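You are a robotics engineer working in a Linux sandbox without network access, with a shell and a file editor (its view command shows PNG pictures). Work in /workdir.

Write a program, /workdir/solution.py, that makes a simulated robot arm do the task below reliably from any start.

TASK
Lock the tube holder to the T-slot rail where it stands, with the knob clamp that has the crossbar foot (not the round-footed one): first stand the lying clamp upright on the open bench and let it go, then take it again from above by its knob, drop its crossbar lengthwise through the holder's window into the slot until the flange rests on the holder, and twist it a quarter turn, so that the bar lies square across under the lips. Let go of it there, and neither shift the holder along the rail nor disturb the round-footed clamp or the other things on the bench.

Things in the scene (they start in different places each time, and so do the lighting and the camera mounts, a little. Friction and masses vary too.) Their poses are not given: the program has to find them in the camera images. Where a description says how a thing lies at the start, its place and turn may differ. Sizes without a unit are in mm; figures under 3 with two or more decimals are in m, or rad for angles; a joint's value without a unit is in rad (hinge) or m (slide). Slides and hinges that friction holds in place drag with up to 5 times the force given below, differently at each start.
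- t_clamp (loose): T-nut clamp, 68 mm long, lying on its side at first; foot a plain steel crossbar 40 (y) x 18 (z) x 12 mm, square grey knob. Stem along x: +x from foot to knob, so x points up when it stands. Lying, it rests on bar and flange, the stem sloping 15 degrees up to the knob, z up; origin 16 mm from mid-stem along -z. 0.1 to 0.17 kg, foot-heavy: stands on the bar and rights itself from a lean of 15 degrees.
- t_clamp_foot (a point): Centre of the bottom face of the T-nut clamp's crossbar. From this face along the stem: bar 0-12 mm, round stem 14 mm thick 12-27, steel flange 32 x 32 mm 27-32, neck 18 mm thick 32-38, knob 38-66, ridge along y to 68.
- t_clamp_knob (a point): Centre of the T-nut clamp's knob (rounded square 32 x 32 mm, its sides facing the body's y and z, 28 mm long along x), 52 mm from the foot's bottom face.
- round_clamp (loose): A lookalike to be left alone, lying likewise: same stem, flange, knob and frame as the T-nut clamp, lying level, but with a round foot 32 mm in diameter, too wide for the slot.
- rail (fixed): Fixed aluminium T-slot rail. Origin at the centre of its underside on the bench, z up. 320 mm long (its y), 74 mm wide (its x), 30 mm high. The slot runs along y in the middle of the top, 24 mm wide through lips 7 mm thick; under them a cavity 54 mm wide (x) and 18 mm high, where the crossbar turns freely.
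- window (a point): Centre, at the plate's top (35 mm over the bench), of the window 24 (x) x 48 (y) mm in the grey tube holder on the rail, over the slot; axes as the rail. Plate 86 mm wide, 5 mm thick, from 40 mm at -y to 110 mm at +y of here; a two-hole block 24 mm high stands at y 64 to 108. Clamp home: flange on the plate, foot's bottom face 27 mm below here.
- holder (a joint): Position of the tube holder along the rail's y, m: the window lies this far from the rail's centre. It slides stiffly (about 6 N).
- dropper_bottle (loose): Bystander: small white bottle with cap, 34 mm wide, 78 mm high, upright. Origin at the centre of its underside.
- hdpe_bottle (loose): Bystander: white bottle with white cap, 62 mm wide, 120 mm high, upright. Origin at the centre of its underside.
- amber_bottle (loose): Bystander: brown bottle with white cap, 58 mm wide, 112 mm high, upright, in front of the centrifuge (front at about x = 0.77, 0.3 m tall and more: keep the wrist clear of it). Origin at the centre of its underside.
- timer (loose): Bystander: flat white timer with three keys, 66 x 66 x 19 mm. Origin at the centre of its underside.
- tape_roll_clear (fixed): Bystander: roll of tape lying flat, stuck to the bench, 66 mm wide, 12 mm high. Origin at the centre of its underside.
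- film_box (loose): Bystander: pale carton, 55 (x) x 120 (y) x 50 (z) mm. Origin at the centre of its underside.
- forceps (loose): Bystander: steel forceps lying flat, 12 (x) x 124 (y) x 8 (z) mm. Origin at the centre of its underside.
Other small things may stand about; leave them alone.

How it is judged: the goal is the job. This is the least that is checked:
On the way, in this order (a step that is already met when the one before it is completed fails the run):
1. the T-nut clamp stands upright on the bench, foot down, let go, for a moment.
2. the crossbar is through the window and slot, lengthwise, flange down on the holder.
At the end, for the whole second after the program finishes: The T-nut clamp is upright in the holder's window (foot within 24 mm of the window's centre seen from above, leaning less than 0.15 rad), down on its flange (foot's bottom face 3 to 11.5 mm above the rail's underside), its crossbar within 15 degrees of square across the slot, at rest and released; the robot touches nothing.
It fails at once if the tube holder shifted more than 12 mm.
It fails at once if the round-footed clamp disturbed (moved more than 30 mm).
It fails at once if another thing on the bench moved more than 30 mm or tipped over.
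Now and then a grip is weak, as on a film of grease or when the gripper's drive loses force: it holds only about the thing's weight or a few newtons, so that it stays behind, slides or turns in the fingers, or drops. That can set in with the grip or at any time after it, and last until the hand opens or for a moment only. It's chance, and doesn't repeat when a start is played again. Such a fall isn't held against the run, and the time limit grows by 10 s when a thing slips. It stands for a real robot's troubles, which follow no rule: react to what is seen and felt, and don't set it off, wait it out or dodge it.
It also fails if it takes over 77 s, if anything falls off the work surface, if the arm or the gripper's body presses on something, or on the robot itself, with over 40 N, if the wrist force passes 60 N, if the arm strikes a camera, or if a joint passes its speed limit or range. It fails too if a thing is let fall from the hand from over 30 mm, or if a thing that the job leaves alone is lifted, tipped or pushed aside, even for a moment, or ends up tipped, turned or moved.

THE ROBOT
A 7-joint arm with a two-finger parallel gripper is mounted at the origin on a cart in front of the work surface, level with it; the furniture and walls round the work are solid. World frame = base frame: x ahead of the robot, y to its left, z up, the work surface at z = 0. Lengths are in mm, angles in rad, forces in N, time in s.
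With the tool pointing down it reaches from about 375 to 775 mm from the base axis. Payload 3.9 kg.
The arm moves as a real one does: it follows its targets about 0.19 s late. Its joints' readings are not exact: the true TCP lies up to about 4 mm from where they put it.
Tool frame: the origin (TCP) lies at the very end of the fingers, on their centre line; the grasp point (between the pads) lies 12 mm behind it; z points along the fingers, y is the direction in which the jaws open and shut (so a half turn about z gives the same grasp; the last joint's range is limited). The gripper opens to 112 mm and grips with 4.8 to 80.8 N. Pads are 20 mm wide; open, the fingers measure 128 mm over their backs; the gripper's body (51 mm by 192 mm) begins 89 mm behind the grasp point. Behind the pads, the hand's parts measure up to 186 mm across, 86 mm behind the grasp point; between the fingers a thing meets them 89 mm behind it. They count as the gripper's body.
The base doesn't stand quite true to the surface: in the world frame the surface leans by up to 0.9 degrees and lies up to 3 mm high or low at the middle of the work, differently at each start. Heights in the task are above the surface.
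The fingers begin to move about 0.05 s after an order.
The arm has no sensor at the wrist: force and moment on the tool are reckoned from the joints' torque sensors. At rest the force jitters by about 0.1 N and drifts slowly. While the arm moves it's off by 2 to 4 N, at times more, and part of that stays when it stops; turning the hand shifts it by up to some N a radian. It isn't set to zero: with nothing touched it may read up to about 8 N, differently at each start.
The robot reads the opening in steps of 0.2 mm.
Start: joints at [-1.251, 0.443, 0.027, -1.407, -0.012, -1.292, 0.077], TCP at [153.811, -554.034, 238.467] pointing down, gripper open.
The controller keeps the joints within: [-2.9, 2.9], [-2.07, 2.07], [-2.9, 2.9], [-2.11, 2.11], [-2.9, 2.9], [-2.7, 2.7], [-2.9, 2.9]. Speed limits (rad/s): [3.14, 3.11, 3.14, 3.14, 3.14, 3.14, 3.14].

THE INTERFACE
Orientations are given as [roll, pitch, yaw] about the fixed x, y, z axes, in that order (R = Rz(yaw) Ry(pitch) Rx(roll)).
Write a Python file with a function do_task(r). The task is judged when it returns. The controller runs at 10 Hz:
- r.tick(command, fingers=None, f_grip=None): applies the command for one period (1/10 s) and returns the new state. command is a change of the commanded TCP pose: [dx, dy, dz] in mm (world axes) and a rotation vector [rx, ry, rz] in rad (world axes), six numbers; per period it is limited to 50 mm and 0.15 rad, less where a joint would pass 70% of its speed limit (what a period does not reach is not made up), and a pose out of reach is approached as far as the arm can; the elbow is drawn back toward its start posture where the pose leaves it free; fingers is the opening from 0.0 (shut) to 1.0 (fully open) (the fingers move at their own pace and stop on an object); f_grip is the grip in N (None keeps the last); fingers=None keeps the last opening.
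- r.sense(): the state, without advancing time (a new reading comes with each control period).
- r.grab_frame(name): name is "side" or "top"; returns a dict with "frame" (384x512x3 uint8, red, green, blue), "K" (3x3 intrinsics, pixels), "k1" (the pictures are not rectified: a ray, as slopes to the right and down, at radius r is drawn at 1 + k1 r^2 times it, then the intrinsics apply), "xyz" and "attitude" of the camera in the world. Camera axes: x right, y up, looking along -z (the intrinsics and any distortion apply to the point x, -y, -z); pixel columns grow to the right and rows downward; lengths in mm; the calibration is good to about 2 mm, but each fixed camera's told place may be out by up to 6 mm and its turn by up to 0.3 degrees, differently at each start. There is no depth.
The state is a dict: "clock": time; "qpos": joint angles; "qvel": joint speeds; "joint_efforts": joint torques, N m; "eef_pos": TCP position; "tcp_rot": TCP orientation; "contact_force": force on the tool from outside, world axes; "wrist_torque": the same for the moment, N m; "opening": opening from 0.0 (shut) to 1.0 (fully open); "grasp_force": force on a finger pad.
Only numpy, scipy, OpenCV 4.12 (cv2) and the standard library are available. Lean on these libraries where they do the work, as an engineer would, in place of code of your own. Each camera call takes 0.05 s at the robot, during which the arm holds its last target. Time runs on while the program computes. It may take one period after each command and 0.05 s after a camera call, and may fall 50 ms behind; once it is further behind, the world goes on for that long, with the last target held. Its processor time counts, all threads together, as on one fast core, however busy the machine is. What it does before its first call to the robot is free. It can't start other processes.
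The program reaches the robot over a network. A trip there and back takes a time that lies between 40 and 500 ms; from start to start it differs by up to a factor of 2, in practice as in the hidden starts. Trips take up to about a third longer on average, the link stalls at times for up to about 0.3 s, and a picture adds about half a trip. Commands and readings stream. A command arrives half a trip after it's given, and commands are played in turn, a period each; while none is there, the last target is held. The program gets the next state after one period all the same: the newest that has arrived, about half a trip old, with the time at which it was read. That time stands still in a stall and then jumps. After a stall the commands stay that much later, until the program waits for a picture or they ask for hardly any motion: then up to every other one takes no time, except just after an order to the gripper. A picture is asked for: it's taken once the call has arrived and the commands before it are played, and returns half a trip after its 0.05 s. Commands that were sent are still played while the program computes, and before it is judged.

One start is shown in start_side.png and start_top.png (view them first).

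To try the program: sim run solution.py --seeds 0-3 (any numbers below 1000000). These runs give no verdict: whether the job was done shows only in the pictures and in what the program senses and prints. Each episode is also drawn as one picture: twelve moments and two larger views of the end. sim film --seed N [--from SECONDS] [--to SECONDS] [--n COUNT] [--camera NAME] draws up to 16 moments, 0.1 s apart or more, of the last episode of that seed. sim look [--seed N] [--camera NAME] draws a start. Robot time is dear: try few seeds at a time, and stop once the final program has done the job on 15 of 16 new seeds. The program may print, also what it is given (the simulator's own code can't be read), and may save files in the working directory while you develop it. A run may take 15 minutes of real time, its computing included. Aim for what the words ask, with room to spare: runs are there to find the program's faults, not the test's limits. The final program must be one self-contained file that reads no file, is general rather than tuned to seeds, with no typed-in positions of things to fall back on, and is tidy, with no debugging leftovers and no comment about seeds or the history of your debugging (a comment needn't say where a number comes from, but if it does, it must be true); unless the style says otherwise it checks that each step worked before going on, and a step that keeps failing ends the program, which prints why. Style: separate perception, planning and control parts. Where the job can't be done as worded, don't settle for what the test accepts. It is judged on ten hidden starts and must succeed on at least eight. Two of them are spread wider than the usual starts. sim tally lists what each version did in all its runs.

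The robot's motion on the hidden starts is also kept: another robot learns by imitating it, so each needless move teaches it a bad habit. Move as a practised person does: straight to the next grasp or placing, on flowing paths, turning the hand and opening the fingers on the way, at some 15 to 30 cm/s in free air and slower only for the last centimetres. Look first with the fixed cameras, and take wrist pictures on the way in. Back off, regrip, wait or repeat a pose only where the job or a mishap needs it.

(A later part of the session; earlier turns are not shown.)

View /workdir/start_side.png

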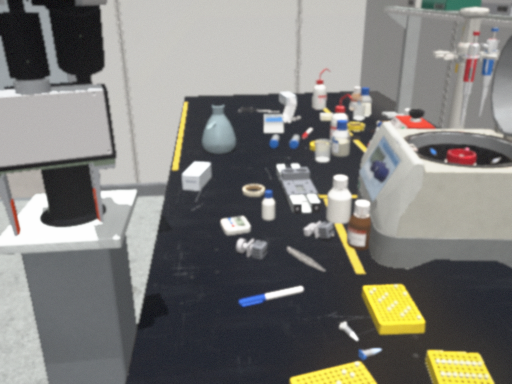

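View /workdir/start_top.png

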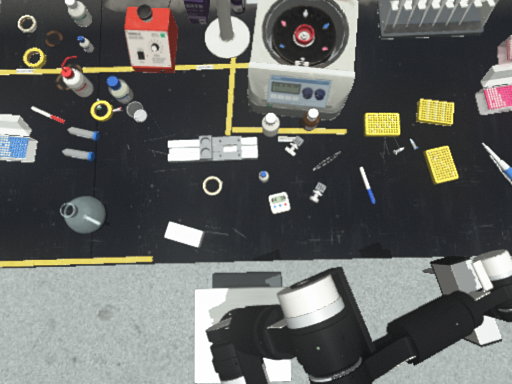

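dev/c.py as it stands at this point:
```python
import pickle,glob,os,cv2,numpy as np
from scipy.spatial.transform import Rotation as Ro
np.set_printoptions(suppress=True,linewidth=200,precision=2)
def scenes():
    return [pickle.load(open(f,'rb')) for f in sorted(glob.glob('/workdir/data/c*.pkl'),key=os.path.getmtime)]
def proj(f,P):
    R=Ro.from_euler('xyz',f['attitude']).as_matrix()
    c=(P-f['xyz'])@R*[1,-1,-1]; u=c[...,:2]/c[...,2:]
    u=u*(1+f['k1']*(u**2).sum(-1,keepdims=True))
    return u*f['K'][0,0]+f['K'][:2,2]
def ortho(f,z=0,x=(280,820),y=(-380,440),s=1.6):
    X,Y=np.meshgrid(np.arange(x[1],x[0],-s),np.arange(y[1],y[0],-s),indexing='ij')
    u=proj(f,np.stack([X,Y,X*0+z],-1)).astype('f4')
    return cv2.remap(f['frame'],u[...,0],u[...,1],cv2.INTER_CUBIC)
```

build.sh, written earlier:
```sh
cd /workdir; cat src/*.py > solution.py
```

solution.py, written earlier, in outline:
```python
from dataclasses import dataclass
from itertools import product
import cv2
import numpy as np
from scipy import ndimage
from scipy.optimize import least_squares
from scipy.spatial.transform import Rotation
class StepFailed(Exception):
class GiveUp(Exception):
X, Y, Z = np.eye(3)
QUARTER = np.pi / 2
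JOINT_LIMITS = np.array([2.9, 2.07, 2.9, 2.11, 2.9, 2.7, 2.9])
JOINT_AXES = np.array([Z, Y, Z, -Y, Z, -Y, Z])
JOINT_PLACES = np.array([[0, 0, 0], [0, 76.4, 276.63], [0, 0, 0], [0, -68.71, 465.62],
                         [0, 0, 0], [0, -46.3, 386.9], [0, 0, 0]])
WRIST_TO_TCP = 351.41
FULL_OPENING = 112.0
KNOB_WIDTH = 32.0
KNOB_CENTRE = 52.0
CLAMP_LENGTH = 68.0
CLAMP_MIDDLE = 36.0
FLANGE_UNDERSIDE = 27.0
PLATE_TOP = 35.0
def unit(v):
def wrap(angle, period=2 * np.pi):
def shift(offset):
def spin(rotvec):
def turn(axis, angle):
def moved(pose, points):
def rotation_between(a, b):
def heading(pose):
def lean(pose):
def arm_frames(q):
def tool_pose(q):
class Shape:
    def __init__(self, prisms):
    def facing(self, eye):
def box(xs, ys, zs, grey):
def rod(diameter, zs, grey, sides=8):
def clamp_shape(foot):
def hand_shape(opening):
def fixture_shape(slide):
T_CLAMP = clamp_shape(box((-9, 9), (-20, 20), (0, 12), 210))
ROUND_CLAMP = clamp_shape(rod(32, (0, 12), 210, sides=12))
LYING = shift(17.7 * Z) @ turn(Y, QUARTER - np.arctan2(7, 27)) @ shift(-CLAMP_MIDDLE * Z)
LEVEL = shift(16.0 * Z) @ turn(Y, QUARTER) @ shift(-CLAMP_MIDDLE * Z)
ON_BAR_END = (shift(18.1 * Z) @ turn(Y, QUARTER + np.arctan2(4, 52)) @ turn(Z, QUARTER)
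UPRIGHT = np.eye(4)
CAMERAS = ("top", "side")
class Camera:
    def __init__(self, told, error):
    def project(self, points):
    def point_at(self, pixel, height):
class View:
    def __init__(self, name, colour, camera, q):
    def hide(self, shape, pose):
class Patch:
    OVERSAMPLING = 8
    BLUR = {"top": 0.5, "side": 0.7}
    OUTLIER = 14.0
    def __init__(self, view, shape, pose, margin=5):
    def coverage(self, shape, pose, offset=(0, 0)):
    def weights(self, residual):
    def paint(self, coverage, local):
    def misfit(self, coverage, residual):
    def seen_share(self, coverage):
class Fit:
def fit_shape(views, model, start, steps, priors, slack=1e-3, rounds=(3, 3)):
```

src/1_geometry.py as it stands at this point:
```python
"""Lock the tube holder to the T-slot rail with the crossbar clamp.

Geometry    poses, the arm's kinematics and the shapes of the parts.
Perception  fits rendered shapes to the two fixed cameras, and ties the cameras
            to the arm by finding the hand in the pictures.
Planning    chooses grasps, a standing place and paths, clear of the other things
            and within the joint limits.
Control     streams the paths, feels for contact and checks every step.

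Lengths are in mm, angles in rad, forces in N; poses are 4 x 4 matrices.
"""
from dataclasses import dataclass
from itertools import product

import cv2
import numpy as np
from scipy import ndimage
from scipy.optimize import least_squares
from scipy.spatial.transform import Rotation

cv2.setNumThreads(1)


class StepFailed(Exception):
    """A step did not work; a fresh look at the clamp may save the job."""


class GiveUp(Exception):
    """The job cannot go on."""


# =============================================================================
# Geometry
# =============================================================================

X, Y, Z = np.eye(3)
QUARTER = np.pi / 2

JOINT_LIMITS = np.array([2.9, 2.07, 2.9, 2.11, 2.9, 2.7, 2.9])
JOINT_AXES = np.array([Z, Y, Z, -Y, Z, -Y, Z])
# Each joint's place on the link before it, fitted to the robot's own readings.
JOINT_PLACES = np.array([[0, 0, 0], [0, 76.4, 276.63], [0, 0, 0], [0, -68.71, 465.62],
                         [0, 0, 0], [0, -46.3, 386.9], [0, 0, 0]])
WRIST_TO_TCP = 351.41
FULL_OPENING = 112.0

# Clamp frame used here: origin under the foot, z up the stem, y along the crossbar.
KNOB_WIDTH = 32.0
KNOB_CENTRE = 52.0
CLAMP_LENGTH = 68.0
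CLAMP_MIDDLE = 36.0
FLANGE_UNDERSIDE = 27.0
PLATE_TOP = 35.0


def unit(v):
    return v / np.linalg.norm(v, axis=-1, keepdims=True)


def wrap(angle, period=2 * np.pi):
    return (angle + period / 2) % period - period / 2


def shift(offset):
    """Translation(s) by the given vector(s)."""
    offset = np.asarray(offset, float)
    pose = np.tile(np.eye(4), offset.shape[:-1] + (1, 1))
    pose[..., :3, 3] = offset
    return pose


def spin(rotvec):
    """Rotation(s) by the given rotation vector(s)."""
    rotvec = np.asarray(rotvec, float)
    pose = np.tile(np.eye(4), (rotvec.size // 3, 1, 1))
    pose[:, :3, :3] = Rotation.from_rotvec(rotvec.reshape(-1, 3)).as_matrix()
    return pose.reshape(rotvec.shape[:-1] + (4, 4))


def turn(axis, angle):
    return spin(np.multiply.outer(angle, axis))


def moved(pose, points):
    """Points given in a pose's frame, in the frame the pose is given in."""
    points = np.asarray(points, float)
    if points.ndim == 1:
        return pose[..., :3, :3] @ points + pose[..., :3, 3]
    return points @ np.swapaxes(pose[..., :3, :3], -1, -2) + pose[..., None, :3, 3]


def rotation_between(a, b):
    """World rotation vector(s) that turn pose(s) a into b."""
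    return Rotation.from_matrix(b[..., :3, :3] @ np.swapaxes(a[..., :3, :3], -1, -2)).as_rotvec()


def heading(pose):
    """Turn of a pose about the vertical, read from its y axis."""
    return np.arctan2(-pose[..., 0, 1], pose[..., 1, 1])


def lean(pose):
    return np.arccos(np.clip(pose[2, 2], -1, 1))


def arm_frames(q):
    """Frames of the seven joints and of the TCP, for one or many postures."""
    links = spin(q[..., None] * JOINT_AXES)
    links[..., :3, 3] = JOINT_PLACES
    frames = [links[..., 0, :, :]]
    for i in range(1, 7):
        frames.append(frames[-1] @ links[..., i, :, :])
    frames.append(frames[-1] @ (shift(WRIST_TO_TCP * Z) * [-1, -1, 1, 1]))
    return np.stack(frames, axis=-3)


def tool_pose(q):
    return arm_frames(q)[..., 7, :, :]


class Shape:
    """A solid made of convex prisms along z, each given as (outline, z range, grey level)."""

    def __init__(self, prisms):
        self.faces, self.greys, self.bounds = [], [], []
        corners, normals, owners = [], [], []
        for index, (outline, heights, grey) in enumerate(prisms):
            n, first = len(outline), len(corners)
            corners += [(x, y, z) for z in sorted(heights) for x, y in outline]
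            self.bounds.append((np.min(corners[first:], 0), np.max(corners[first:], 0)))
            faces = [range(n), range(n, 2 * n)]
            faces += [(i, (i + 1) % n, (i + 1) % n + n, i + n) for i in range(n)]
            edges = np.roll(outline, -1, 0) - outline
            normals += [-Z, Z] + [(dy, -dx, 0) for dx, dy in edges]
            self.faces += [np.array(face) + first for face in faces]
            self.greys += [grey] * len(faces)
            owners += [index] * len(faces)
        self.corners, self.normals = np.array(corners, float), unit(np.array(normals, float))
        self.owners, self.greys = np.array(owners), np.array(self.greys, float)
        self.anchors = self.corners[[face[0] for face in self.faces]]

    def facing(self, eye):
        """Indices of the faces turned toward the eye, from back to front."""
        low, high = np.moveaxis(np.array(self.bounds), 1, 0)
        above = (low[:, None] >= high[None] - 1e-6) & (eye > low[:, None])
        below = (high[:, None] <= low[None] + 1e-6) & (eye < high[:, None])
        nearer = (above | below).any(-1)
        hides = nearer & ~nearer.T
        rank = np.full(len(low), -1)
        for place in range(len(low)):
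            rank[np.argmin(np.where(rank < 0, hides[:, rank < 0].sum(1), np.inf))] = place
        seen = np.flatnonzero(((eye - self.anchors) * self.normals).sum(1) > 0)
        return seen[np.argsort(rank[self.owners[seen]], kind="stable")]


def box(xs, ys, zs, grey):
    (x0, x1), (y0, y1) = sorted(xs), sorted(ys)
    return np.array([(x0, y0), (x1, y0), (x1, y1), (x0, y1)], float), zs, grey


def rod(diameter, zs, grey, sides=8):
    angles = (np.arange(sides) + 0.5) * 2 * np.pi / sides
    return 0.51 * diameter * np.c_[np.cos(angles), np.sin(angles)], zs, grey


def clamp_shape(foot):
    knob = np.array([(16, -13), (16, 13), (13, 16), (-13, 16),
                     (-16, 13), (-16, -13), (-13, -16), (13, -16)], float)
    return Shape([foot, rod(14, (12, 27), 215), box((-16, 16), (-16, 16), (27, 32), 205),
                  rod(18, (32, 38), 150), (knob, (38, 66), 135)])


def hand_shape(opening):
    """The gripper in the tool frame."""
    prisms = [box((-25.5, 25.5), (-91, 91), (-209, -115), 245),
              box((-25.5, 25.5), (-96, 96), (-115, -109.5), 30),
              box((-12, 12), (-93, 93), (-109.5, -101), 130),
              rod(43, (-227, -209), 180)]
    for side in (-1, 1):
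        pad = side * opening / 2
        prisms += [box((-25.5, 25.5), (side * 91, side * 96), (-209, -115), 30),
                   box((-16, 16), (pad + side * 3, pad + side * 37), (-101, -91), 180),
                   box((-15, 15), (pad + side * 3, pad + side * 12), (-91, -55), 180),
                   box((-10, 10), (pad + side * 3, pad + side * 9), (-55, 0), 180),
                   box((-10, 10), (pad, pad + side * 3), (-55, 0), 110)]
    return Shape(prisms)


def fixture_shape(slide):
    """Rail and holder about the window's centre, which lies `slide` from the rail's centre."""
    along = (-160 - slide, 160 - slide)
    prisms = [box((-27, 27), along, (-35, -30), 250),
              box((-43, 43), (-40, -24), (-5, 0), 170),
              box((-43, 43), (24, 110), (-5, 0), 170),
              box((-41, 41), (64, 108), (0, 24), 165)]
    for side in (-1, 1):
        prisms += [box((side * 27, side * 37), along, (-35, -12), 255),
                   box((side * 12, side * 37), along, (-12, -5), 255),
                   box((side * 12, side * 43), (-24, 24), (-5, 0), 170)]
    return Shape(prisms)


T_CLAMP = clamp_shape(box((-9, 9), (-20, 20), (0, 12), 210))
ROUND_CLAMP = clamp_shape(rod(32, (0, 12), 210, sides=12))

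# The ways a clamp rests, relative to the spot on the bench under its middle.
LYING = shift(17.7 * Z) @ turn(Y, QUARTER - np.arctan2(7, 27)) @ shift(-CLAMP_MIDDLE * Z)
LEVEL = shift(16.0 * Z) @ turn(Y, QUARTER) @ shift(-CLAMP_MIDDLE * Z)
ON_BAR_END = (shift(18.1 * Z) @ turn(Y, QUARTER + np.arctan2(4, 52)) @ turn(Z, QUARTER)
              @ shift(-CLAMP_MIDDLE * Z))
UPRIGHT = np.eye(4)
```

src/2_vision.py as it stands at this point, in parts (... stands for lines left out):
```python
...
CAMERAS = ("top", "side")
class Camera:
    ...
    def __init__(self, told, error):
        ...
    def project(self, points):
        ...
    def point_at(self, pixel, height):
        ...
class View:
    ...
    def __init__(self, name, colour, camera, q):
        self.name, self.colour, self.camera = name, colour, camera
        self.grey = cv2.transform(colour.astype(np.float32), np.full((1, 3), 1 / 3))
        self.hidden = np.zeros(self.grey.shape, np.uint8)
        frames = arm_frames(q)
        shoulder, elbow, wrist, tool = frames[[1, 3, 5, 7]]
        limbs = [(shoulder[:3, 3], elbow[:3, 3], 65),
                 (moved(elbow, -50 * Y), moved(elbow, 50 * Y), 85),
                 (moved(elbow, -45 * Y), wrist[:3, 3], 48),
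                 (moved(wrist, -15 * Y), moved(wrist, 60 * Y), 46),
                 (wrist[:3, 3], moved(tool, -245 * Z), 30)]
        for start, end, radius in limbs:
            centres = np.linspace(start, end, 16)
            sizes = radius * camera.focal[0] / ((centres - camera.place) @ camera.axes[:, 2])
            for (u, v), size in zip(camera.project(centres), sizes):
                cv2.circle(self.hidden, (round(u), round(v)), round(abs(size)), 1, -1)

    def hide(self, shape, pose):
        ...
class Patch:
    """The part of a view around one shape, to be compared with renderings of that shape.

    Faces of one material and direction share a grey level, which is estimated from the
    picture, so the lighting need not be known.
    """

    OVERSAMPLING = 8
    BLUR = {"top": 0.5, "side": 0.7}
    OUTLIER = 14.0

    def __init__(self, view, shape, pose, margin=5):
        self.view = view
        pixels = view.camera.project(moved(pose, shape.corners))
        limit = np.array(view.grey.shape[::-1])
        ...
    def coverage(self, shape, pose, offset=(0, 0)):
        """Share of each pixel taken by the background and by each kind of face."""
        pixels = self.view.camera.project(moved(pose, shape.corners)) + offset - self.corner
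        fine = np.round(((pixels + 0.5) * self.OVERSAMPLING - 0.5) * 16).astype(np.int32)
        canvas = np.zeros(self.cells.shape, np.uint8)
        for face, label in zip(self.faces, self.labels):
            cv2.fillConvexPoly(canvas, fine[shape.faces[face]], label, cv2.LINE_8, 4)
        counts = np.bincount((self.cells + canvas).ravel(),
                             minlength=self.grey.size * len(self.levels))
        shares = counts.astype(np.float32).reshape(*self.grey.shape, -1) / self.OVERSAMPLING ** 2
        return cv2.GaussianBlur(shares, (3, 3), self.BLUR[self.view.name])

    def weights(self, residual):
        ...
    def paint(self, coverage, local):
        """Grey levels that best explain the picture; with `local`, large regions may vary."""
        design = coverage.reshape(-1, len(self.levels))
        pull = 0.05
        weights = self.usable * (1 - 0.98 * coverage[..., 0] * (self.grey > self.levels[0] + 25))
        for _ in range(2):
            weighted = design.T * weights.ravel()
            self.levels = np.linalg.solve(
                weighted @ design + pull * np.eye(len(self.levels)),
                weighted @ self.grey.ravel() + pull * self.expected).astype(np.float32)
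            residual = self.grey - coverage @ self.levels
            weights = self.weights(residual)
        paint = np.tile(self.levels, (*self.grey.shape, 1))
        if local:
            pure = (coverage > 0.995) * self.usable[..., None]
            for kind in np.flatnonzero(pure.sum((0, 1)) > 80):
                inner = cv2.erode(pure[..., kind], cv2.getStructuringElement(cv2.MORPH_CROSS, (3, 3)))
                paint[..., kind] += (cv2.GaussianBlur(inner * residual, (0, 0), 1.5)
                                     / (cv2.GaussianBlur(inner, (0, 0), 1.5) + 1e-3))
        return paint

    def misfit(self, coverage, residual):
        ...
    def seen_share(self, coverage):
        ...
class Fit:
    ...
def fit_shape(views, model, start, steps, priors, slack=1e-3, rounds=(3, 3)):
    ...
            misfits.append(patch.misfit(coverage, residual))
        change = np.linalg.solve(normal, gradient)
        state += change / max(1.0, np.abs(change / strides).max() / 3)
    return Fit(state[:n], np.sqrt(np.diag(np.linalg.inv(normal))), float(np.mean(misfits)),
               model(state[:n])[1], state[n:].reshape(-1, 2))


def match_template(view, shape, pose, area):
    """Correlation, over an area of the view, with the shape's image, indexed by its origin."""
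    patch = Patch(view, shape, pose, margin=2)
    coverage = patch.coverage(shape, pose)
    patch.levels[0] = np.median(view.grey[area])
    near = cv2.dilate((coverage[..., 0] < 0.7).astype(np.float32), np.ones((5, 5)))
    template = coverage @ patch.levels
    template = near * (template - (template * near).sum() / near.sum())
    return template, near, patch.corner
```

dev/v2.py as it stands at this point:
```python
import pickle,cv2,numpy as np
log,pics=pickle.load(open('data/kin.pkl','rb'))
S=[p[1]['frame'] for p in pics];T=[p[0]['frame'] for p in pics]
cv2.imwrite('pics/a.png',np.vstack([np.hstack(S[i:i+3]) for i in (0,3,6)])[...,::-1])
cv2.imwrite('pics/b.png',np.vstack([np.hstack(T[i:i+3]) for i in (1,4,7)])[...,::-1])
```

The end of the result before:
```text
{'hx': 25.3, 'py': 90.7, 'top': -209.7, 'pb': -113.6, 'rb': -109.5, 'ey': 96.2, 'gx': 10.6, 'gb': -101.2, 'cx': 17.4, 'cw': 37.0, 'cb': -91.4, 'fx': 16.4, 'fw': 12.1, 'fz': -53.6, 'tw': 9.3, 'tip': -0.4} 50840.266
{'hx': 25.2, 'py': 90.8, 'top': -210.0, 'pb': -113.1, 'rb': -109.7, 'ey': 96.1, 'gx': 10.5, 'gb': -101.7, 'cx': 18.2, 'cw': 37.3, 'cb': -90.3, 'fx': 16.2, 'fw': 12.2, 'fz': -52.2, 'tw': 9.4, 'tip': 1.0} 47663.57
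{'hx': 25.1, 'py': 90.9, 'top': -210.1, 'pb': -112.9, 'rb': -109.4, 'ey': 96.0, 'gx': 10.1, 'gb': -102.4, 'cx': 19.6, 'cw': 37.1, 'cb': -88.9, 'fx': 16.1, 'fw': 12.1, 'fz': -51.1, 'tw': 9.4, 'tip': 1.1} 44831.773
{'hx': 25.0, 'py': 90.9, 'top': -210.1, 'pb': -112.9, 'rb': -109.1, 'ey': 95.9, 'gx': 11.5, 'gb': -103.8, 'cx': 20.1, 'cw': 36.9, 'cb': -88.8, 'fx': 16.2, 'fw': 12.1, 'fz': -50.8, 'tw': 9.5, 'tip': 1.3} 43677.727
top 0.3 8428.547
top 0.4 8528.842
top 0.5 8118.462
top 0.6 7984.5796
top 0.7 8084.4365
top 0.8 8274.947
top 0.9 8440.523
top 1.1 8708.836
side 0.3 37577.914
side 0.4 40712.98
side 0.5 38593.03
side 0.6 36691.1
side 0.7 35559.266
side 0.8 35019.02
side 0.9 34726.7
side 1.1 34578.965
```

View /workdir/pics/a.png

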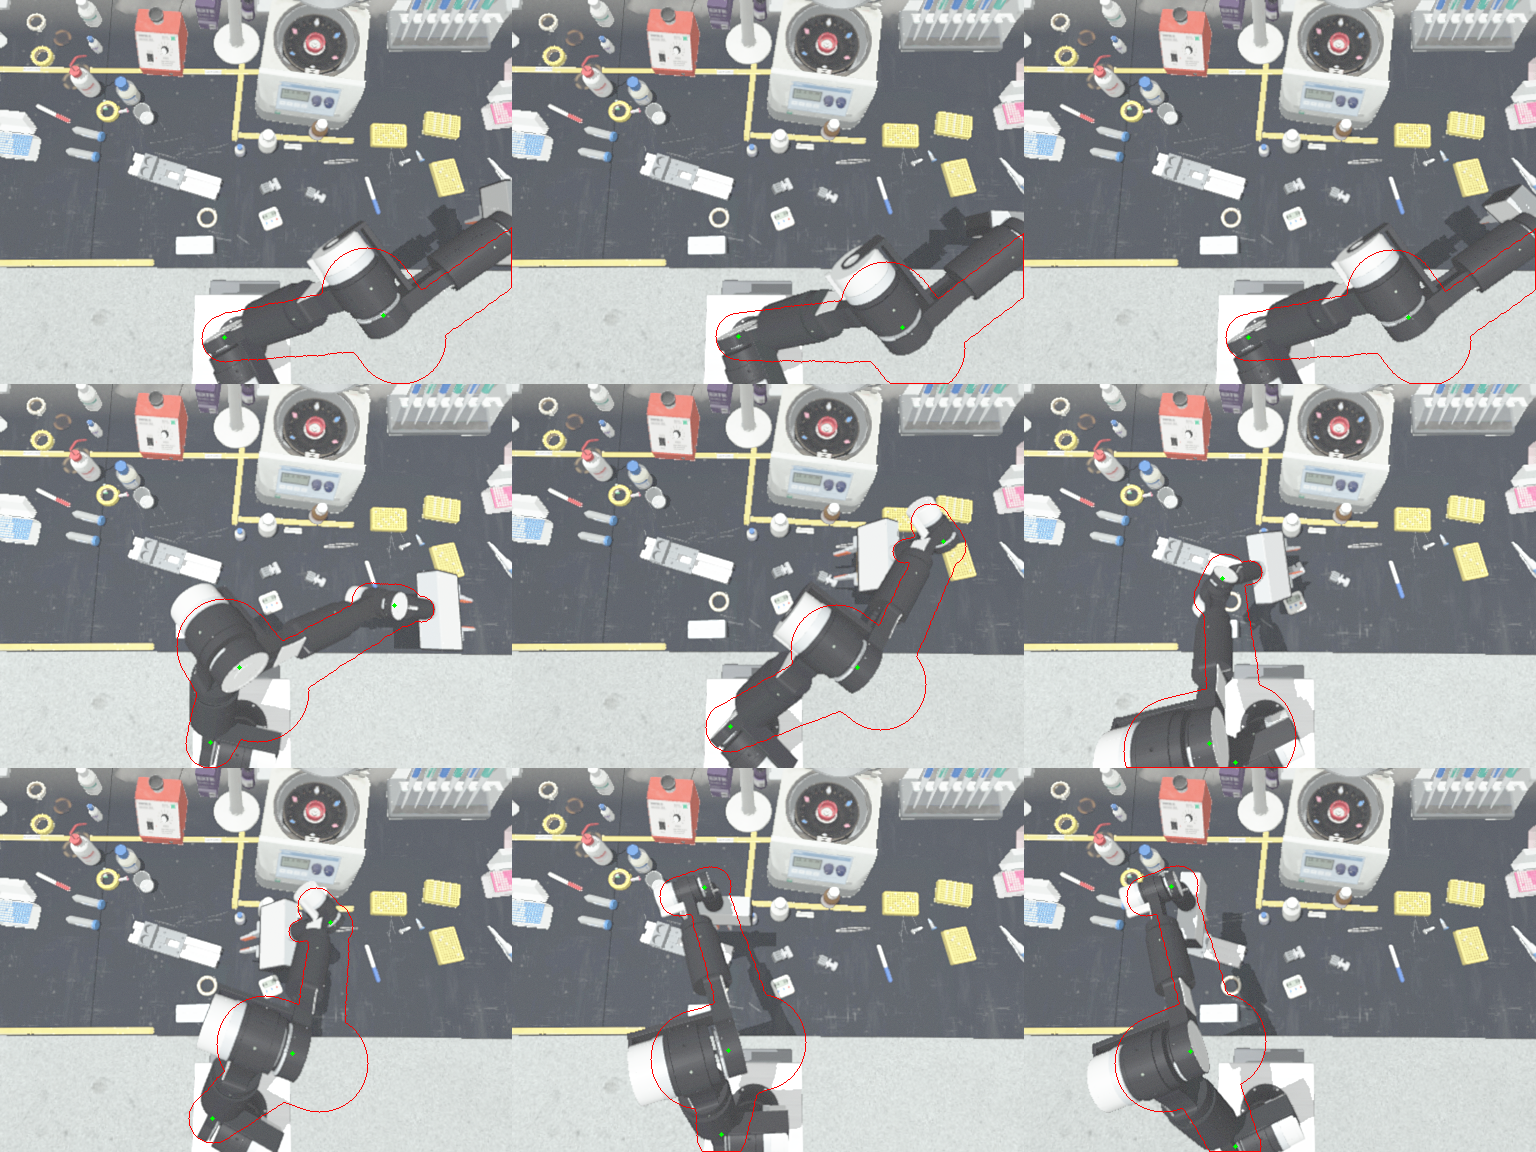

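```bash
cd /workdir; python3 - <<'E'
import re
p='src/1_geometry.py';s=open(p).read()
a=s.index('def hand_shape');b=s.index('def fixture_shape')
s=s[:a]+'''def hand_shape(opening):
    """The gripper in the tool frame, as measured in the pictures."""
    prisms = [box((-25.2, 25.2), (-91, 91), (-211, -114), 245),
              box((-25.2, 25.2), (-96, 96), (-114, -110), 30),
              box((-11, 11), (-93, 93), (-110, -104), 130),
              rod(43, (-229, -211), 180)]
    for side in (-1, 1):
        pad = side * opening / 2
        prisms += [box((-25.2, 25.2), (side * 91, side * 96), (-211, -114), 30),
                   box((-17, 17), (pad + side * 3, pad + side * 37), (-104, -98), 130),
                   box((-20, 20), (pad + side * 3, pad + side * 37), (-98, -91), 180),
                   box((-16, 16), (pad + side * 3, pad + side * 12), (-91, -52), 180),
                   box((-10, 10), (pad + side * 3, pad + side * 9.4), (-52, 0), 180),
                   box((-10, 10), (pad, pad + side * 3), (-52, 0), 110)]
    return Shape(prisms)


'''+s[b:]
s=s.replace('''class Shape:''','''# Capsules round the arm: joint frame, the two ends in that frame, radius.
LIMBS = [(2, 0 * Z, 466 * Z, 58), (3, 20 * Y, 115 * Y, 74), (3, 0 * Z, 387 * Z, 42),
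         (5, -3 * Y, 80 * Y, 44), (5, 0 * Z, 108 * Z, 30)]


class Shape:''')
open(p,'w').write(s)
p='src/2_vision.py';s=open(p).read()
a=s.index('        shoulder, elbow');b=s.index('            sizes =')
s=s[:a]+'''        for joint, start, end, radius in LIMBS:
            centres = moved(frames[joint], np.linspace(start, end, 16))
'''+s[b:]
s=s.replace('{"top": 0.5, "side": 0.7}','{"top": 0.6, "side": 0.85}').replace('shares, (3, 3)','shares, (5, 5)').replace('coverage > 0.995','coverage > 0.97')
s=s[:s.index('def match_template')]
open(p,'w').write(s)
E
cat > src/3_calibration.py <<'E'
class Calibration:
    """Errors of the cameras, the joint readings and the bench plane, estimated together.

    The evidence is where the hand shows in the pictures, where things on the bench show
    in both cameras, and where the held clamp touches the bench.
    """

    CAMERA_SPREAD = [3.0] * 3 + [0.0026] * 3 + [0.002]
    SPREAD = np.array(CAMERA_SPREAD * 2 + [0.002] * 7 + [2.0, 0.007, 0.007])
    JOINTS, BENCH = slice(14, 21), slice(21, 24)
    MID_REACH = np.array([575.0, 0.0])
    HAND_MARK = -150 * Z

    def __init__(self, told):
        self.told = told
        self.errors = np.zeros(len(self.SPREAD))
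        self.spots = np.zeros((0, 2))
        self.hand_sightings, self.spot_sightings, self.touches = [], [], []

    def camera(self, name):
        first = 7 * CAMERAS.index(name)
        return Camera(self.told[name], self.errors[first:first + 7])

    def tool(self, q):
        """The true tool pose at the given joint readings."""
        return tool_pose(q + self.errors[self.JOINTS])

    def bench_height(self, xy):
        level, *slope = self.errors[self.BENCH]
        return level + (np.asarray(xy) - self.MID_REACH) @ slope

    def on_bench(self, xy, yaw):
        """Frame(s) lying on the bench."""
        _, along_x, along_y = self.errors[self.BENCH]
        place = np.concatenate([xy, self.bench_height(xy)[..., None]], axis=-1)
        return shift(place) @ spin([along_y, -along_x, 0]) @ turn(Z, yaw)

    def sight_hand(self, view, q, opening):
        """Find the hand in a view and keep that as evidence, if it shows well."""
        shape, pose = hand_shape(opening), self.tool(q)
        fit = fit_shape([view], lambda _: (shape, pose), [], [], [], slack=3.0, rounds=(3, 4))
        if fit.misfit < 0.8 and np.abs(fit.offsets).max() < 5:
            pixel = view.camera.project(moved(pose, self.HAND_MARK)) + fit.offsets[0]
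            self.hand_sightings.append((view.name, q, pixel, np.hypot(0.15, 3 * fit.spread)))

    def add_spot(self, point, height, pixels, spreads):
        """Keep a point `height` over the bench, seen by both cameras; returns its index."""
        self.spots = np.vstack([self.spots, point[:2]])
        for name, pixel, spread in zip(CAMERAS, pixels, spreads):
            self.spot_sightings.append((name, len(self.spots) - 1, height, pixel, spread))
        return len(self.spots) - 1

    def add_touch(self, q, point_in_tool):
        self.touches.append((q, point_in_tool))

    def solve(self):
        count = len(self.SPREAD)
        postures = np.array([s[1] for s in self.hand_sightings] + [t[0] for t in self.touches])

        def residuals(values):
            self.errors, self.spots = values[:count] * self.SPREAD, values[count:].reshape(-1, 2)
            cameras = {name: self.camera(name) for name in CAMERAS}
            tools = iter(self.tool(postures) if len(postures) else ())
            misses = [(cameras[name].project(moved(next(tools), self.HAND_MARK)) - pixel) / spread
                      for name, _, pixel, spread in self.hand_sightings]
            for _, point in self.touches:
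                foot = moved(next(tools), point)
                misses.append([(foot[2] - self.bench_height(foot[:2])) / 1.0])
            for name, index, height, pixel, spread in self.spot_sightings:
                point = np.r_[self.spots[index], self.bench_height(self.spots[index]) + height]
                misses.append((cameras[name].project(point) - pixel) / spread)
            misses = np.concatenate(misses)
            return np.r_[values[:count], misses / (1 + (misses / 2.5) ** 2) ** 0.3]

        start = np.r_[self.errors / self.SPREAD, self.spots.ravel()]
        residuals(least_squares(residuals, start, method="lm", ftol=1e-2, x_scale=1.0).x)


E
sh dev/build.sh
cat > dev/h3.py <<'E'
import sys;sys.path.insert(0,'/workdir')
from c import *
import time
from solution import *
log,pics=pickle.load(open('data/kin.pkl','rb'))
C=Calibration(dict(zip(CAMERAS,pics[0])))
for rep in range(2):
  C.hand_sightings=[]
  for a,b,s in pics:
    for n,f in zip(CAMERAS,(a,b)):
        C.sight_hand(View(n,f['frame'],C.camera(n),s['qpos']),s['qpos'],s['opening']*112)
  t=time.time();C.solve();print(time.time()-t,C.errors/C.SPREAD)
for n,q,px,sp in C.hand_sightings:
    print(n,px-Camera(C.told[n],np.zeros(7)).project(moved(tool_pose(q),C.HAND_MARK)),px-C.camera(n).project(moved(C.tool(q),C.HAND_MARK)),sp,(C.tool(q)-tool_pose(q))[:3,3])
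E
export OPENBLAS_NUM_THREADS=1; python3 dev/h3.py
```

```text
0.06166386604309082 [-1.    0.06 -0.26 -0.39  0.25  1.45 -0.04 -0.28  0.88  0.83 -0.13 -0.52  0.21  0.42 -0.79 -1.14 -0.43 -1.28 -0.99  0.43  0.    0.    0.    0.  ]
0.03200960159301758 [-1.03 -0.1  -0.38 -0.28  0.43  1.48 -0.13 -0.19  0.84  0.8  -0.33 -0.45 -0.2   0.4  -0.81 -0.15 -0.82 -1.05 -0.88  0.65 -0.    0.    0.    0.  ]
top [1.1  0.69] [0.34 0.53] [0.27 0.21] [-2.32 -1.04 -0.43]
side [-2.1   2.12] [-0.44 -0.07] [0.16 0.17] [-2.32 -1.04 -0.43]
top [ 0.61 -0.11] [-0.16 -0.27] [0.26 0.21] [-2.32 -1.04 -0.43]
side [-1.35  2.23] [0.29 0.04] [0.17 0.17] [-2.32 -1.04 -0.43]
top [0.77 0.06] [ 0.03 -0.07] [0.21 0.21] [-2.24 -1.04 -0.48]
side [-1.79  3.06] [-0.21  0.82] [0.17 0.19] [-2.24 -1.04 -0.48]
top [1.1  0.03] [ 0.34 -0.14] [0.25 0.21] [-2.31 -1.04 -0.43]
side [-1.12  1.92] [ 0.53 -0.28] [0.16 0.17] [-2.31 -1.04 -0.43]
top [0.1  0.02] [-0.53  0.01] [0.17 0.16] [-2.45 -0.7  -0.06]
side [-1.73  1.65] [-0.16  0.05] [0.16 0.16] [-2.45 -0.7  -0.06]
top [ 0.89 -0.14] [0.03 0.32] [0.17 0.17] [-1.55 -1.53 -0.82]
side [-0.71  1.52] [ 0.06 -0.01] [0.18 0.19] [-1.55 -1.53 -0.82]
top [ 0.71 -1.19] [-0.22  0.04] [0.17 0.17] [-0.85 -1.86 -0.23]
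side [-0.4   0.72] [ 0.08 -0.14] [0.17 0.17] [-0.85 -1.86 -0.23]
top [ 0.91 -0.83] [-0.03  0.09] [0.17 0.17] [-1.   -1.86 -0.95]
side [-0.5   1.25] [0.07 0.1 ] [0.18 0.19] [-1.   -1.86 -0.95]
top [ 1.26 -1.95] [ 0.02 -0.42] [0.2 0.2] [-0.15 -2.44 -0.49]
side [-0.32  1.77] [-0.11  0.99] [0.2 0.2] [-0.15 -2.44 -0.49]
top [ 1.88 -1.9 ] [ 0.57 -0.09] [0.22 0.2 ] [ 0.29 -2.61 -0.38]
side [-0.19  0.41] [-0.07 -0.22] [0.19 0.2 ] [ 0.29 -2.61 -0.38]
```

```bash
cd /workdir; cat > dev/h.py <<'E'
import sys;sys.path.insert(0,'/workdir')
from c import *
import solution as S, time
from solution import *
log,pics=pickle.load(open('data/kin.pkl','rb'))
tiles=[]
for k,ci in [(0,1),(1,1),(2,1),(8,1),(9,1),(8,0),(9,0),(4,0)]:
        s=pics[k][2];n=CAMERAS[ci];f=pics[k][ci]
        v=View(n,f['frame'],Camera(f,np.zeros(7)),s['qpos']);T=tool_pose(s['qpos']);sh=hand_shape(s['opening']*112)
        c0=v.camera.centre.copy();o=[]
        for d in [(0,0),(-2,2),(2,2),(-2,-1.5)]:
            v.camera.centre=c0+d
            o.append(np.r_[[fit_shape([v],lambda x:(sh,T),[],[],[],slack=5,rounds=r).offsets[0]+d for r in((3,0),(3,4),(6,12))]].ravel())
        v.camera.centre=c0;print(k,n);print(np.array(o))
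        p=Patch(v,sh,T);c=p.coverage(sh,T,o[0][4:]);p.paint(c,0);m=(c*p.paint(c,True)).sum(-1)
        im=np.hstack([p.grey*(.5+.5*p.usable)+40*(1-p.usable),m,128+2*(p.grey-m)*p.usable]).clip(0,255).astype('u1')
        k=min(900/im.shape[1],400/im.shape[0]);im=cv2.resize(im,None,fx=k,fy=k,interpolation=0);o=np.zeros((400,900),'u1');o[:im.shape[0],:im.shape[1]]=im;tiles.append(o)
cv2.imwrite('pics/a.png',np.vstack([np.hstack(tiles[i:i+2]) for i in range(0,8,2)]))
E
export OPENBLAS_NUM_THREADS=1; python3 dev/h.py
```

View /workdir/pics/a.png

```text
0 side
[[-1.12 -0.18 -1.69  1.16 -1.82  2.4 ]
 [-2.    1.95 -1.84  2.33 -1.8   2.59]
 [ 1.1   1.12 -0.07  1.74 -1.81  2.48]
 [-2.25 -1.09 -1.84 -0.   -1.84  2.23]]
1 side
[[-1.19  0.05 -1.18  1.47 -1.13  2.59]
 [-1.21  1.93 -1.15  2.43 -1.11  2.72]
 [ 0.39  1.51 -0.97  2.31 -1.11  2.71]
 [-1.52 -1.04 -1.18  0.12 -1.15  2.4 ]]
2 side
[[-0.72  1.51 -1.71  2.07 -2.09  4.39]
 [-1.99  2.97 -2.13  3.52 -2.03  5.26]
 [ 1.09  2.88 -0.15  3.39 -1.98  5.26]
 [-2.07  0.08 -2.3   1.51 -2.22  3.12]]
8 side
[[-0.56  1.   -0.31  1.58 -0.16  1.92]
 [-1.69  1.9  -0.68  1.92 -0.21  1.93]
 [ 0.11  1.86 -0.06  1.91 -0.14  1.93]
 [-1.71 -0.23 -0.75  0.46 -0.21  1.89]]
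9 side
[[ 0.15 -0.16 -0.18  0.37 -0.23  0.53]
 [-1.33  0.58 -0.55  0.51 -0.24  0.53]
 [ 1.72  0.51  0.14  0.22 -0.22  0.49]
 [-1.75 -1.38 -0.67 -0.23 -0.25  0.5 ]]
8 top
[[ 0.09 -1.65  0.33 -1.99  0.69 -1.98]
 [-1.8   0.51 -1.34 -1.14 -0.7  -2.18]
 [ 1.86  0.66  1.41 -1.04  1.25 -1.95]
 [-1.7  -2.17 -1.24 -2.11 -0.67 -2.1 ]]
9 top
[[ 1.7  -2.23  1.86 -1.94  1.88 -1.92]
 [ 0.25  2.55  1.25  3.21  1.85  3.68]
 [ 2.   -1.83  1.91 -1.9   1.88 -1.91]
 [ 0.19 -2.4   1.67 -1.96  1.88 -1.92]]
4 top
[[ 0.11 -0.08  0.04 -0.02  0.01 -0.  ]
 [-0.21  0.23 -0.05  0.03  0.01 -0.  ]
 [ 0.41  0.21  0.15  0.04  0.01 -0.  ]
 [-0.26 -0.45 -0.08 -0.08  0.01 -0.  ]]
```

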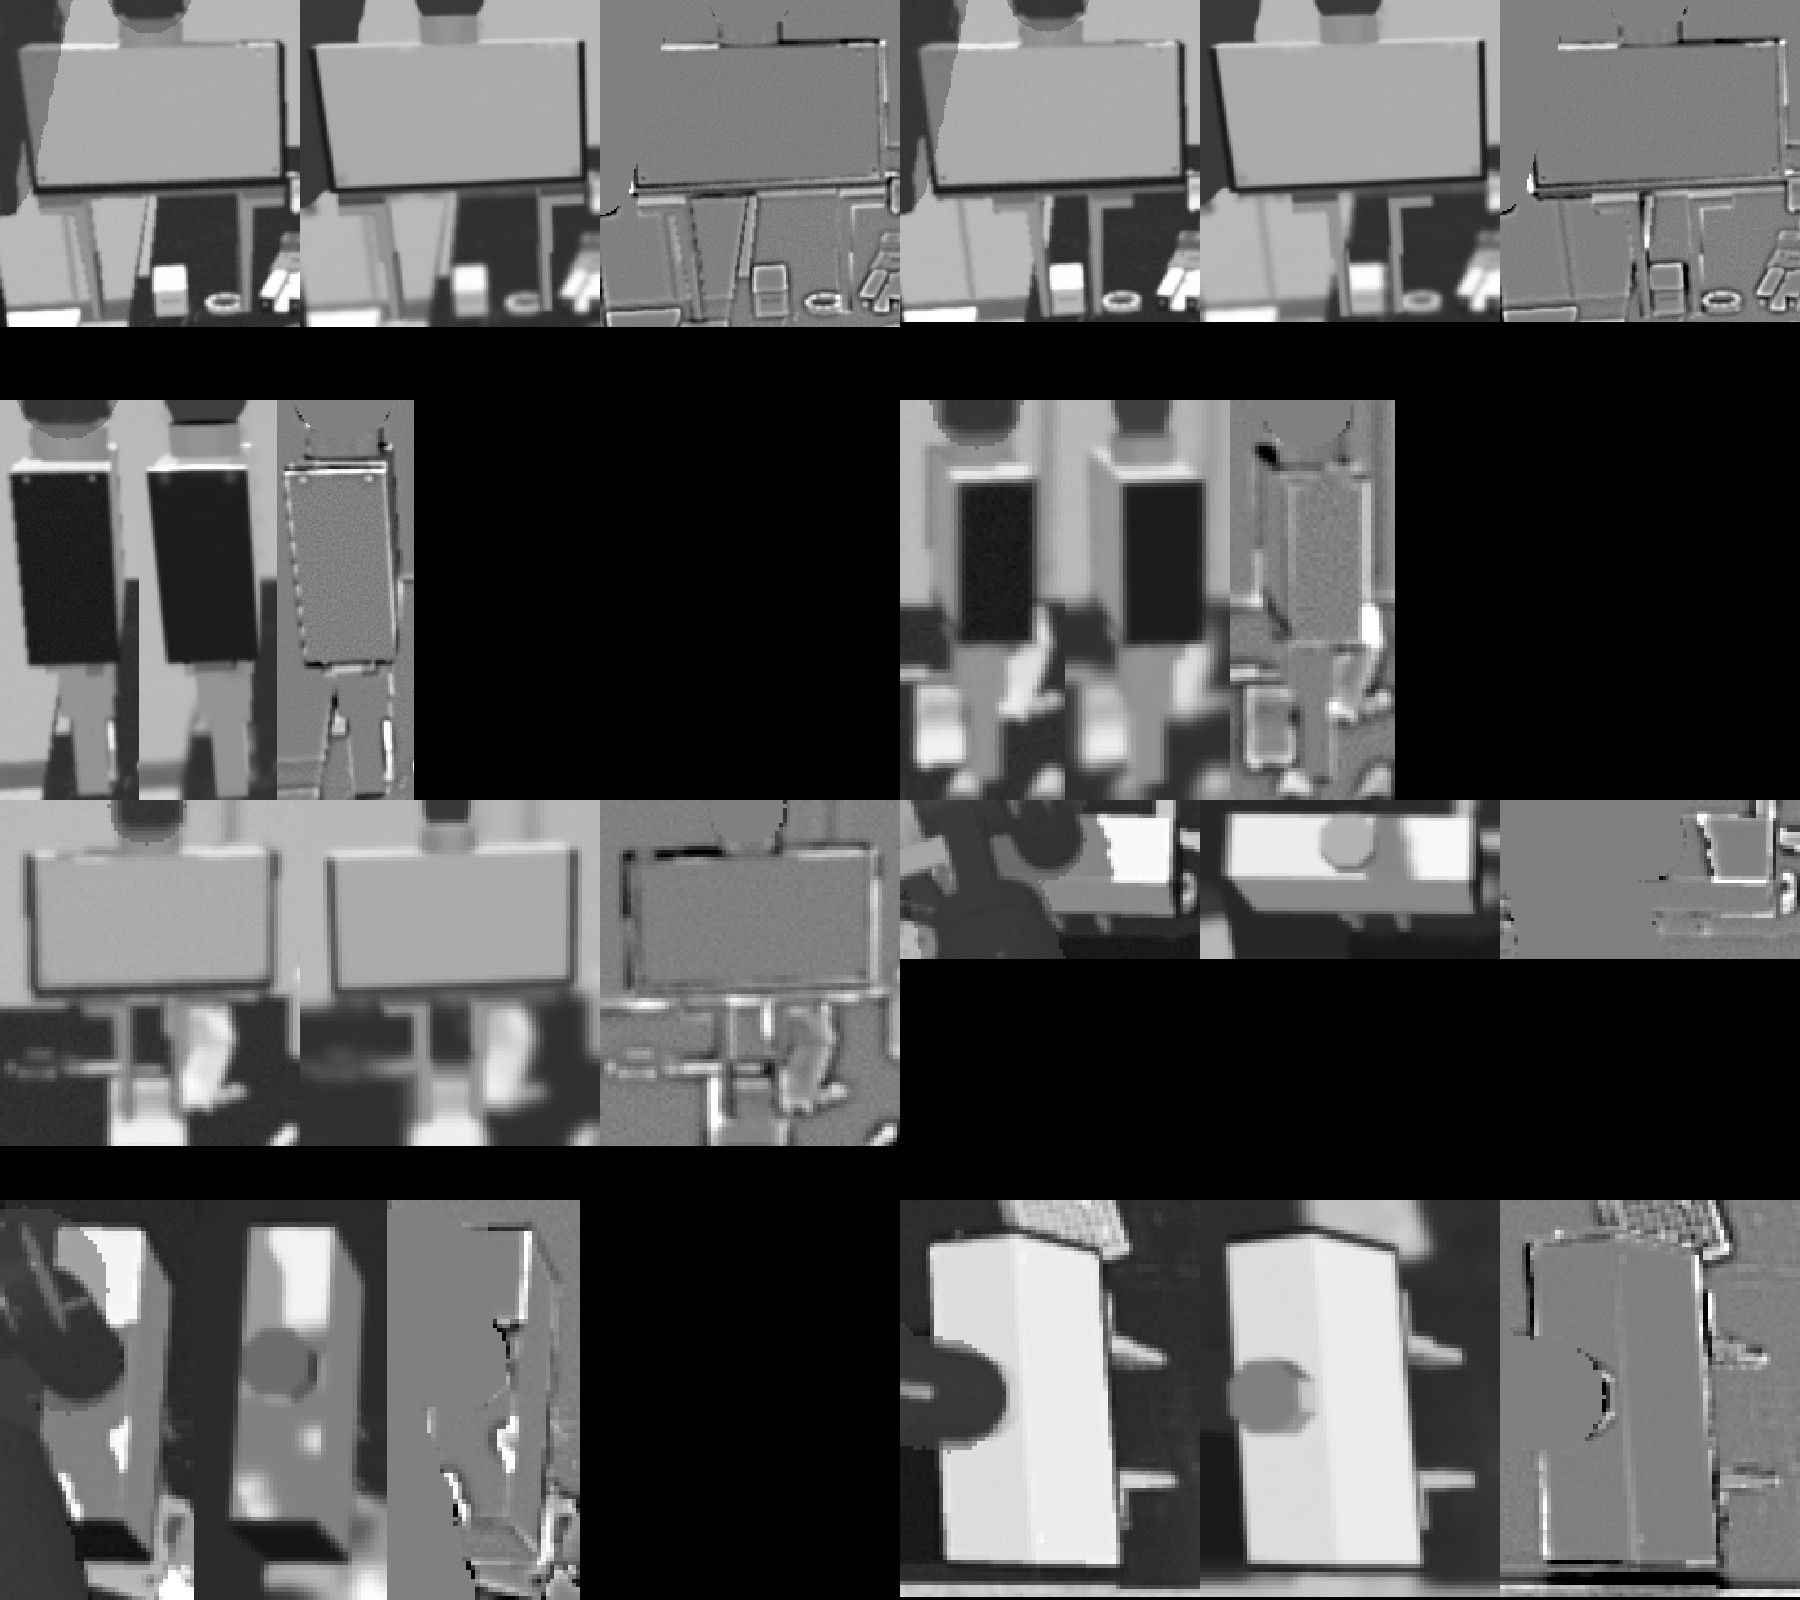

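```bash
cd /workdir; cat > dev/kin2.py <<'E'
import pickle, numpy as np
from scipy.spatial.transform import Rotation as Ro
np.set_printoptions(suppress=True,linewidth=200,precision=1)
def do_task(r):
    log=[];pics=[]
    s=r.sense(); P=[np.array([153.811, -554.034, 238.467]), Ro.from_euler('xyz',[np.pi,0,-1.3])]
    def pic():
        for n in('top','side'):
            s0=r.sense();a=r.grab_frame(n);pics.append((n,a,s0,r.sense()))
    def go(p,yaw,tilt=0,n=15,f=None,hold=4,show=0):
        R=Ro.from_euler('z',yaw)*Ro.from_euler('y',tilt)*Ro.from_euler('x',np.pi)
        dp=np.array(p)-P[0]; dr=(R*P[1].inv()).as_rotvec()
        u=np.linspace(0,1,n+1); u=np.diff(u**3*(10-15*u+6*u*u));E=[]
        for k in list(u)+[0]*hold:
            c=np.r_[dp,dr]*k
            s=r.tick(c,fingers=f); log.append((c,s))
            if k==0:E.append(np.r_[s['eef_pos']-p,s['contact_force'][2]])
        if show:print(p);print(np.array(E).T)
        P[0]=np.array(p,float);P[1]=R
    pic()
    h=-np.pi/2
    go([450,-330,120],h,n=16,f=.29,hold=25,show=1);pic()
    go([550,120,130],h,n=20,hold=0);go([550,120,90],h,n=6,hold=5,show=1);pic();go([550,120,90],h,n=1,hold=15,show=1);pic()
    go([550,200,130],h,n=8,hold=0);go([550,120,90],h,n=8,hold=8,show=1);pic()
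    go([620,120,90],h,n=8,hold=0);go([550,120,90],h,n=8,hold=8,show=1);pic()
    go([480,120,90],h,n=8,hold=0);go([550,120,90],h,n=8,hold=8,show=1);pic()
    go([550,120,90],0,n=20,hold=8,show=1);pic()
    go([500,0,110],h,tilt=.7,n=22,hold=5);pic()
    go([420,-300,100],h,n=18,hold=0,f=0);go([420,-300,25],h,n=8,hold=0)
    z=25;F=[]
    for i in range(40):
        s=r.tick([0,0,-1.2,0,0,0]);z-=1.2;F.append(s['contact_force'][2]);print(round(z,1),s['eef_pos'],s['contact_force'],s['wrist_torque']*100)
        if i>6 and F[-1]-np.median(F[3:])>7:break
    for i in range(16):
        d=0 if i<6 else 1;z+=d
        s=r.tick([0,0,d,0,0,0]);print(round(z,1),s['eef_pos'],s['contact_force'],s['wrist_torque']*100)
    pickle.dump((log,pics),open('/workdir/data/kin2.pkl','wb'))
E
sim run dev/kin2.py --seeds 0
```

```text
seed 0: stopped at 29.41 s: the force at the wrist passed 60 N (29.41 s)
  peaks (forces smoothed over 0.04 s; joint_speed as a share of its limit): {'wrist_N': 60.44, 'joint_speed': 0.41}
  printed:
    [450, -330, 120]
    [[-9.7 -4.3 -1.7 -0.5  0.3  0.9  0.3 -0.1 -0.1 -0.1 -0.   0.   0.   0.   0.1  0.1  0.1  0.1  0.1  0.1  0.1  0.2  0.1  0.2  0.2]
     [-4.4 -1.6 -0.4  0.2  0.7  1.   0.2 -0.4 -0.4 -0.3 -0.1 -0.1 -0.1 -0.1 -0.1 -0.1 -0.1 -0.1 -0.1 -0.1 -0.1 -0.1 -0.1 -0.1 -0.1]
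     [ 5.7  3.4  1.7  0.8  0.3  0.1  0.1  0.1  0.1  0.   0.   0.   0.   0.  -0.   0.  -0.   0.  -0.  -0.  -0.  -0.  -0.  -0.  -0. ]
     [-4.2 -4.2 -5.1 -5.2 -4.5 -5.3 -5.1 -4.7 -5.  -4.9 -4.8 -4.7 -4.9 -4.8 -4.9 -4.8 -4.7 -4.8 -4.9 -4.7 -4.9 -4.8 -4.8 -4.8 -4.9]]
    [550, 120, 90]
    [[ 0.3  0.1  0.2  0.3  0.1]
     [-0.6 -0.3 -0.2 -0.1 -0.1]
     [ 5.1  1.8  0.7  0.5  0.3]
     [-4.5 -3.9 -3.9 -3.8 -3.9]]
    [550, 120, 90]
    [[-0.6 -0.8 -1.  -1.3 -1.4 -0.9 -0.4 -0.2 -0.1  0.   0.1  0.1  0.2  0.2  0.2]
     [-0.2 -0.3 -0.3 -0.4 -0.4 -0.3 -0.1 -0.  -0.   0.   0.   0.1  0.1  0.1  0.1]
     [-0.3 -0.4 -0.6 -0.7 -0.9 -0.6 -0.3 -0.2 -0.1 -0.  -0.  -0.  -0.  -0.   0. ]
     [-3.9 -3.4 -2.9 -3.  -3.  -3.1 -3.2 -3.2 -3.2 -3.2 -3.3 -3.1 -3.  -3.1 -3.2]]
    [550, 120, 90]
    [[ 1.1  0.6  0.4  0.2  0.2  0.1  0.1  0.1]
     [ 5.7  1.9  0.9  0.6  0.3 -0.  -0.3 -0.5]
     [ 6.2  2.8  1.2  0.6  0.3  0.1  0.   0. ]
     [-3.  -2.5 -2.8 -3.1 -3.2 -3.5 -3.5 -3.4]]
    [550, 120, 90]
    [[ 6.1  2.5  1.2  0.4  0.2  0.1  0.   0. ]
     [-1.4 -1.1 -0.6 -0.3 -0.2 -0.1  0.  -0. ]
     [-1.6 -1.  -0.6 -0.5 -0.4 -0.3 -0.1 -0.1]
     [-2.3 -2.9 -2.9 -2.9 -2.9 -3.5 -3.5 -3.5]]
    [550, 120, 90]
    [[-8.4 -3.1 -1.3 -0.5 -0.2 -0.1 -0.  -0. ]
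     [ 0.8  0.6  0.3  0.1  0.1  0.   0.  -0. ]
     [ 1.3  0.5  0.2  0.2  0.3  0.2  0.1  0.1]
     [-4.7 -3.2 -3.2 -2.4 -2.7 -2.9 -3.  -3.1]]
    [550, 120, 90]
    [[ 1.   1.1  0.3 -1.  -2.1 -2.3 -1.1 -0.4]
     [ 0.4 -0.9 -2.1 -2.  -1.5 -1.  -0.4 -0.1]
     [-3.2 -2.8 -1.8 -1.3 -1.3 -1.   0.   0.8]
     [-2.8 -1.8 -2.4 -2.6 -2.9 -2.9 -3.8 -3.4]]
    23.8 [ 421.  -300.5   52.3] [ 2.   1.7 -3.8] [ 33.8 -18.7  10.3]
    22.6 [ 420.4 -300.6   40.4] [ 3.3  0.1 -3.3] [  9.2 -42.6   6.8]
    21.4 [ 420.  -300.2   31.1] [ 1.7  0.8 -3.9] [ 16.9 -12.4   5.1]
    20.2 [ 420.  -300.1   29.8] [ 2.1  0.5 -4. ] [ 13.2 -20.5   4.5]
    19.0 [ 420.  -300.1   29.8] [ 2.1  0.5 -4. ] [ 13.2 -20.5   4.5]
    17.8 [ 420.4 -300.    23.5] [ 3.   1.9 -3.4] [ 38.  -35.9  13. ]
    16.6 [ 420.4 -299.7   22. ] [ 4.1  1.9 -4.2] [ 38.8 -49.3  15. ]
    15.4 [ 420.5 -299.4   20.7] [ 4.1  1.5 -3.9] [ 30.1 -53.2  12.8]
    14.2 [ 420.4 -299.4   19.4] [ 3.5  1.8 -2.9] [ 35.6 -48.   14.3]
    13.0 [ 420.2 -299.7   18.1] [ 3.1  2.4 -2.4] [ 44.3 -40.3  15. ]
    11.8 [ 420.1 -299.8   16.8] [ 2.8  2.1 -3.4] [ 41.1 -29.4  13.3]
    10.6 [ 420.1 -299.9   15.8] [ 2.2  1.5 -3. ] [ 28.8 -23.   10.6]
    9.4 [ 420.  -299.9   14.4] [ 1.8  2.3 -3. ] [ 44.7 -16.4  13.8]
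    8.2 [ 420.  -300.    13.3] [ 1.1  1.5 -2.9] [30.6 -7.3  8.9]
    7.0 [ 420.  -300.    12.1] [ 1.9  1.6 -2.8] [ 31.3 -17.5  10. ]
    5.8 [ 420.  -300.    10.9] [ 1.8  1.8 -3.2] [ 34.7 -14.7  11. ]
    4.6 [ 420.  -300.     9.6] [ 1.8  2.  -2.9] [ 37.1 -16.   11.3]
    3.4 [ 420.  -300.     8.5] [ 2.8  1.5 -2.8] [ 29.9 -35.7  11. ]
    2.2 [ 420.  -300.     8.1] [ 2.5  1.8 -2.7] [ 33.2 -32.3  11.6]
    1.0 [ 420.  -300.     8.1] [ 2.5  1.8 -2.7] [ 33.2 -32.3  11.6]
    -0.2 [ 420.  -300.     4.9] [ 3.8  2.4 -3. ] [ 46.  -51.3  17.1]
    -1.4 [ 420.  -300.     3.6] [ 3.6  2.8 -2.8] [ 52.  -47.5  17.3]
    -2.6 [ 420.  -300.     2.5] [ 2.7  2.5 -2.9] [ 50.  -32.7  15.1]
    -3.8 [ 420.  -300.     1.7] [ 1.4  5.5 17. ] [129.5  -2.9  13.6]
    -3.8 [ 420.  -300.     1.7] [-0.2  6.7 22.3] [157.6  30.8  14.3]
    -3.8 [ 420.  -300.     1.7] [-2.4 10.  40.3] [237.9  82.1  12.8]
    -3.8 [ 420.  -300.     1.6] [-3.7 12.  50.1] [286.4 117.4  12.4]
seed 0 drawn, picture: /workdir/pics/film_20_0.png
1 run
```

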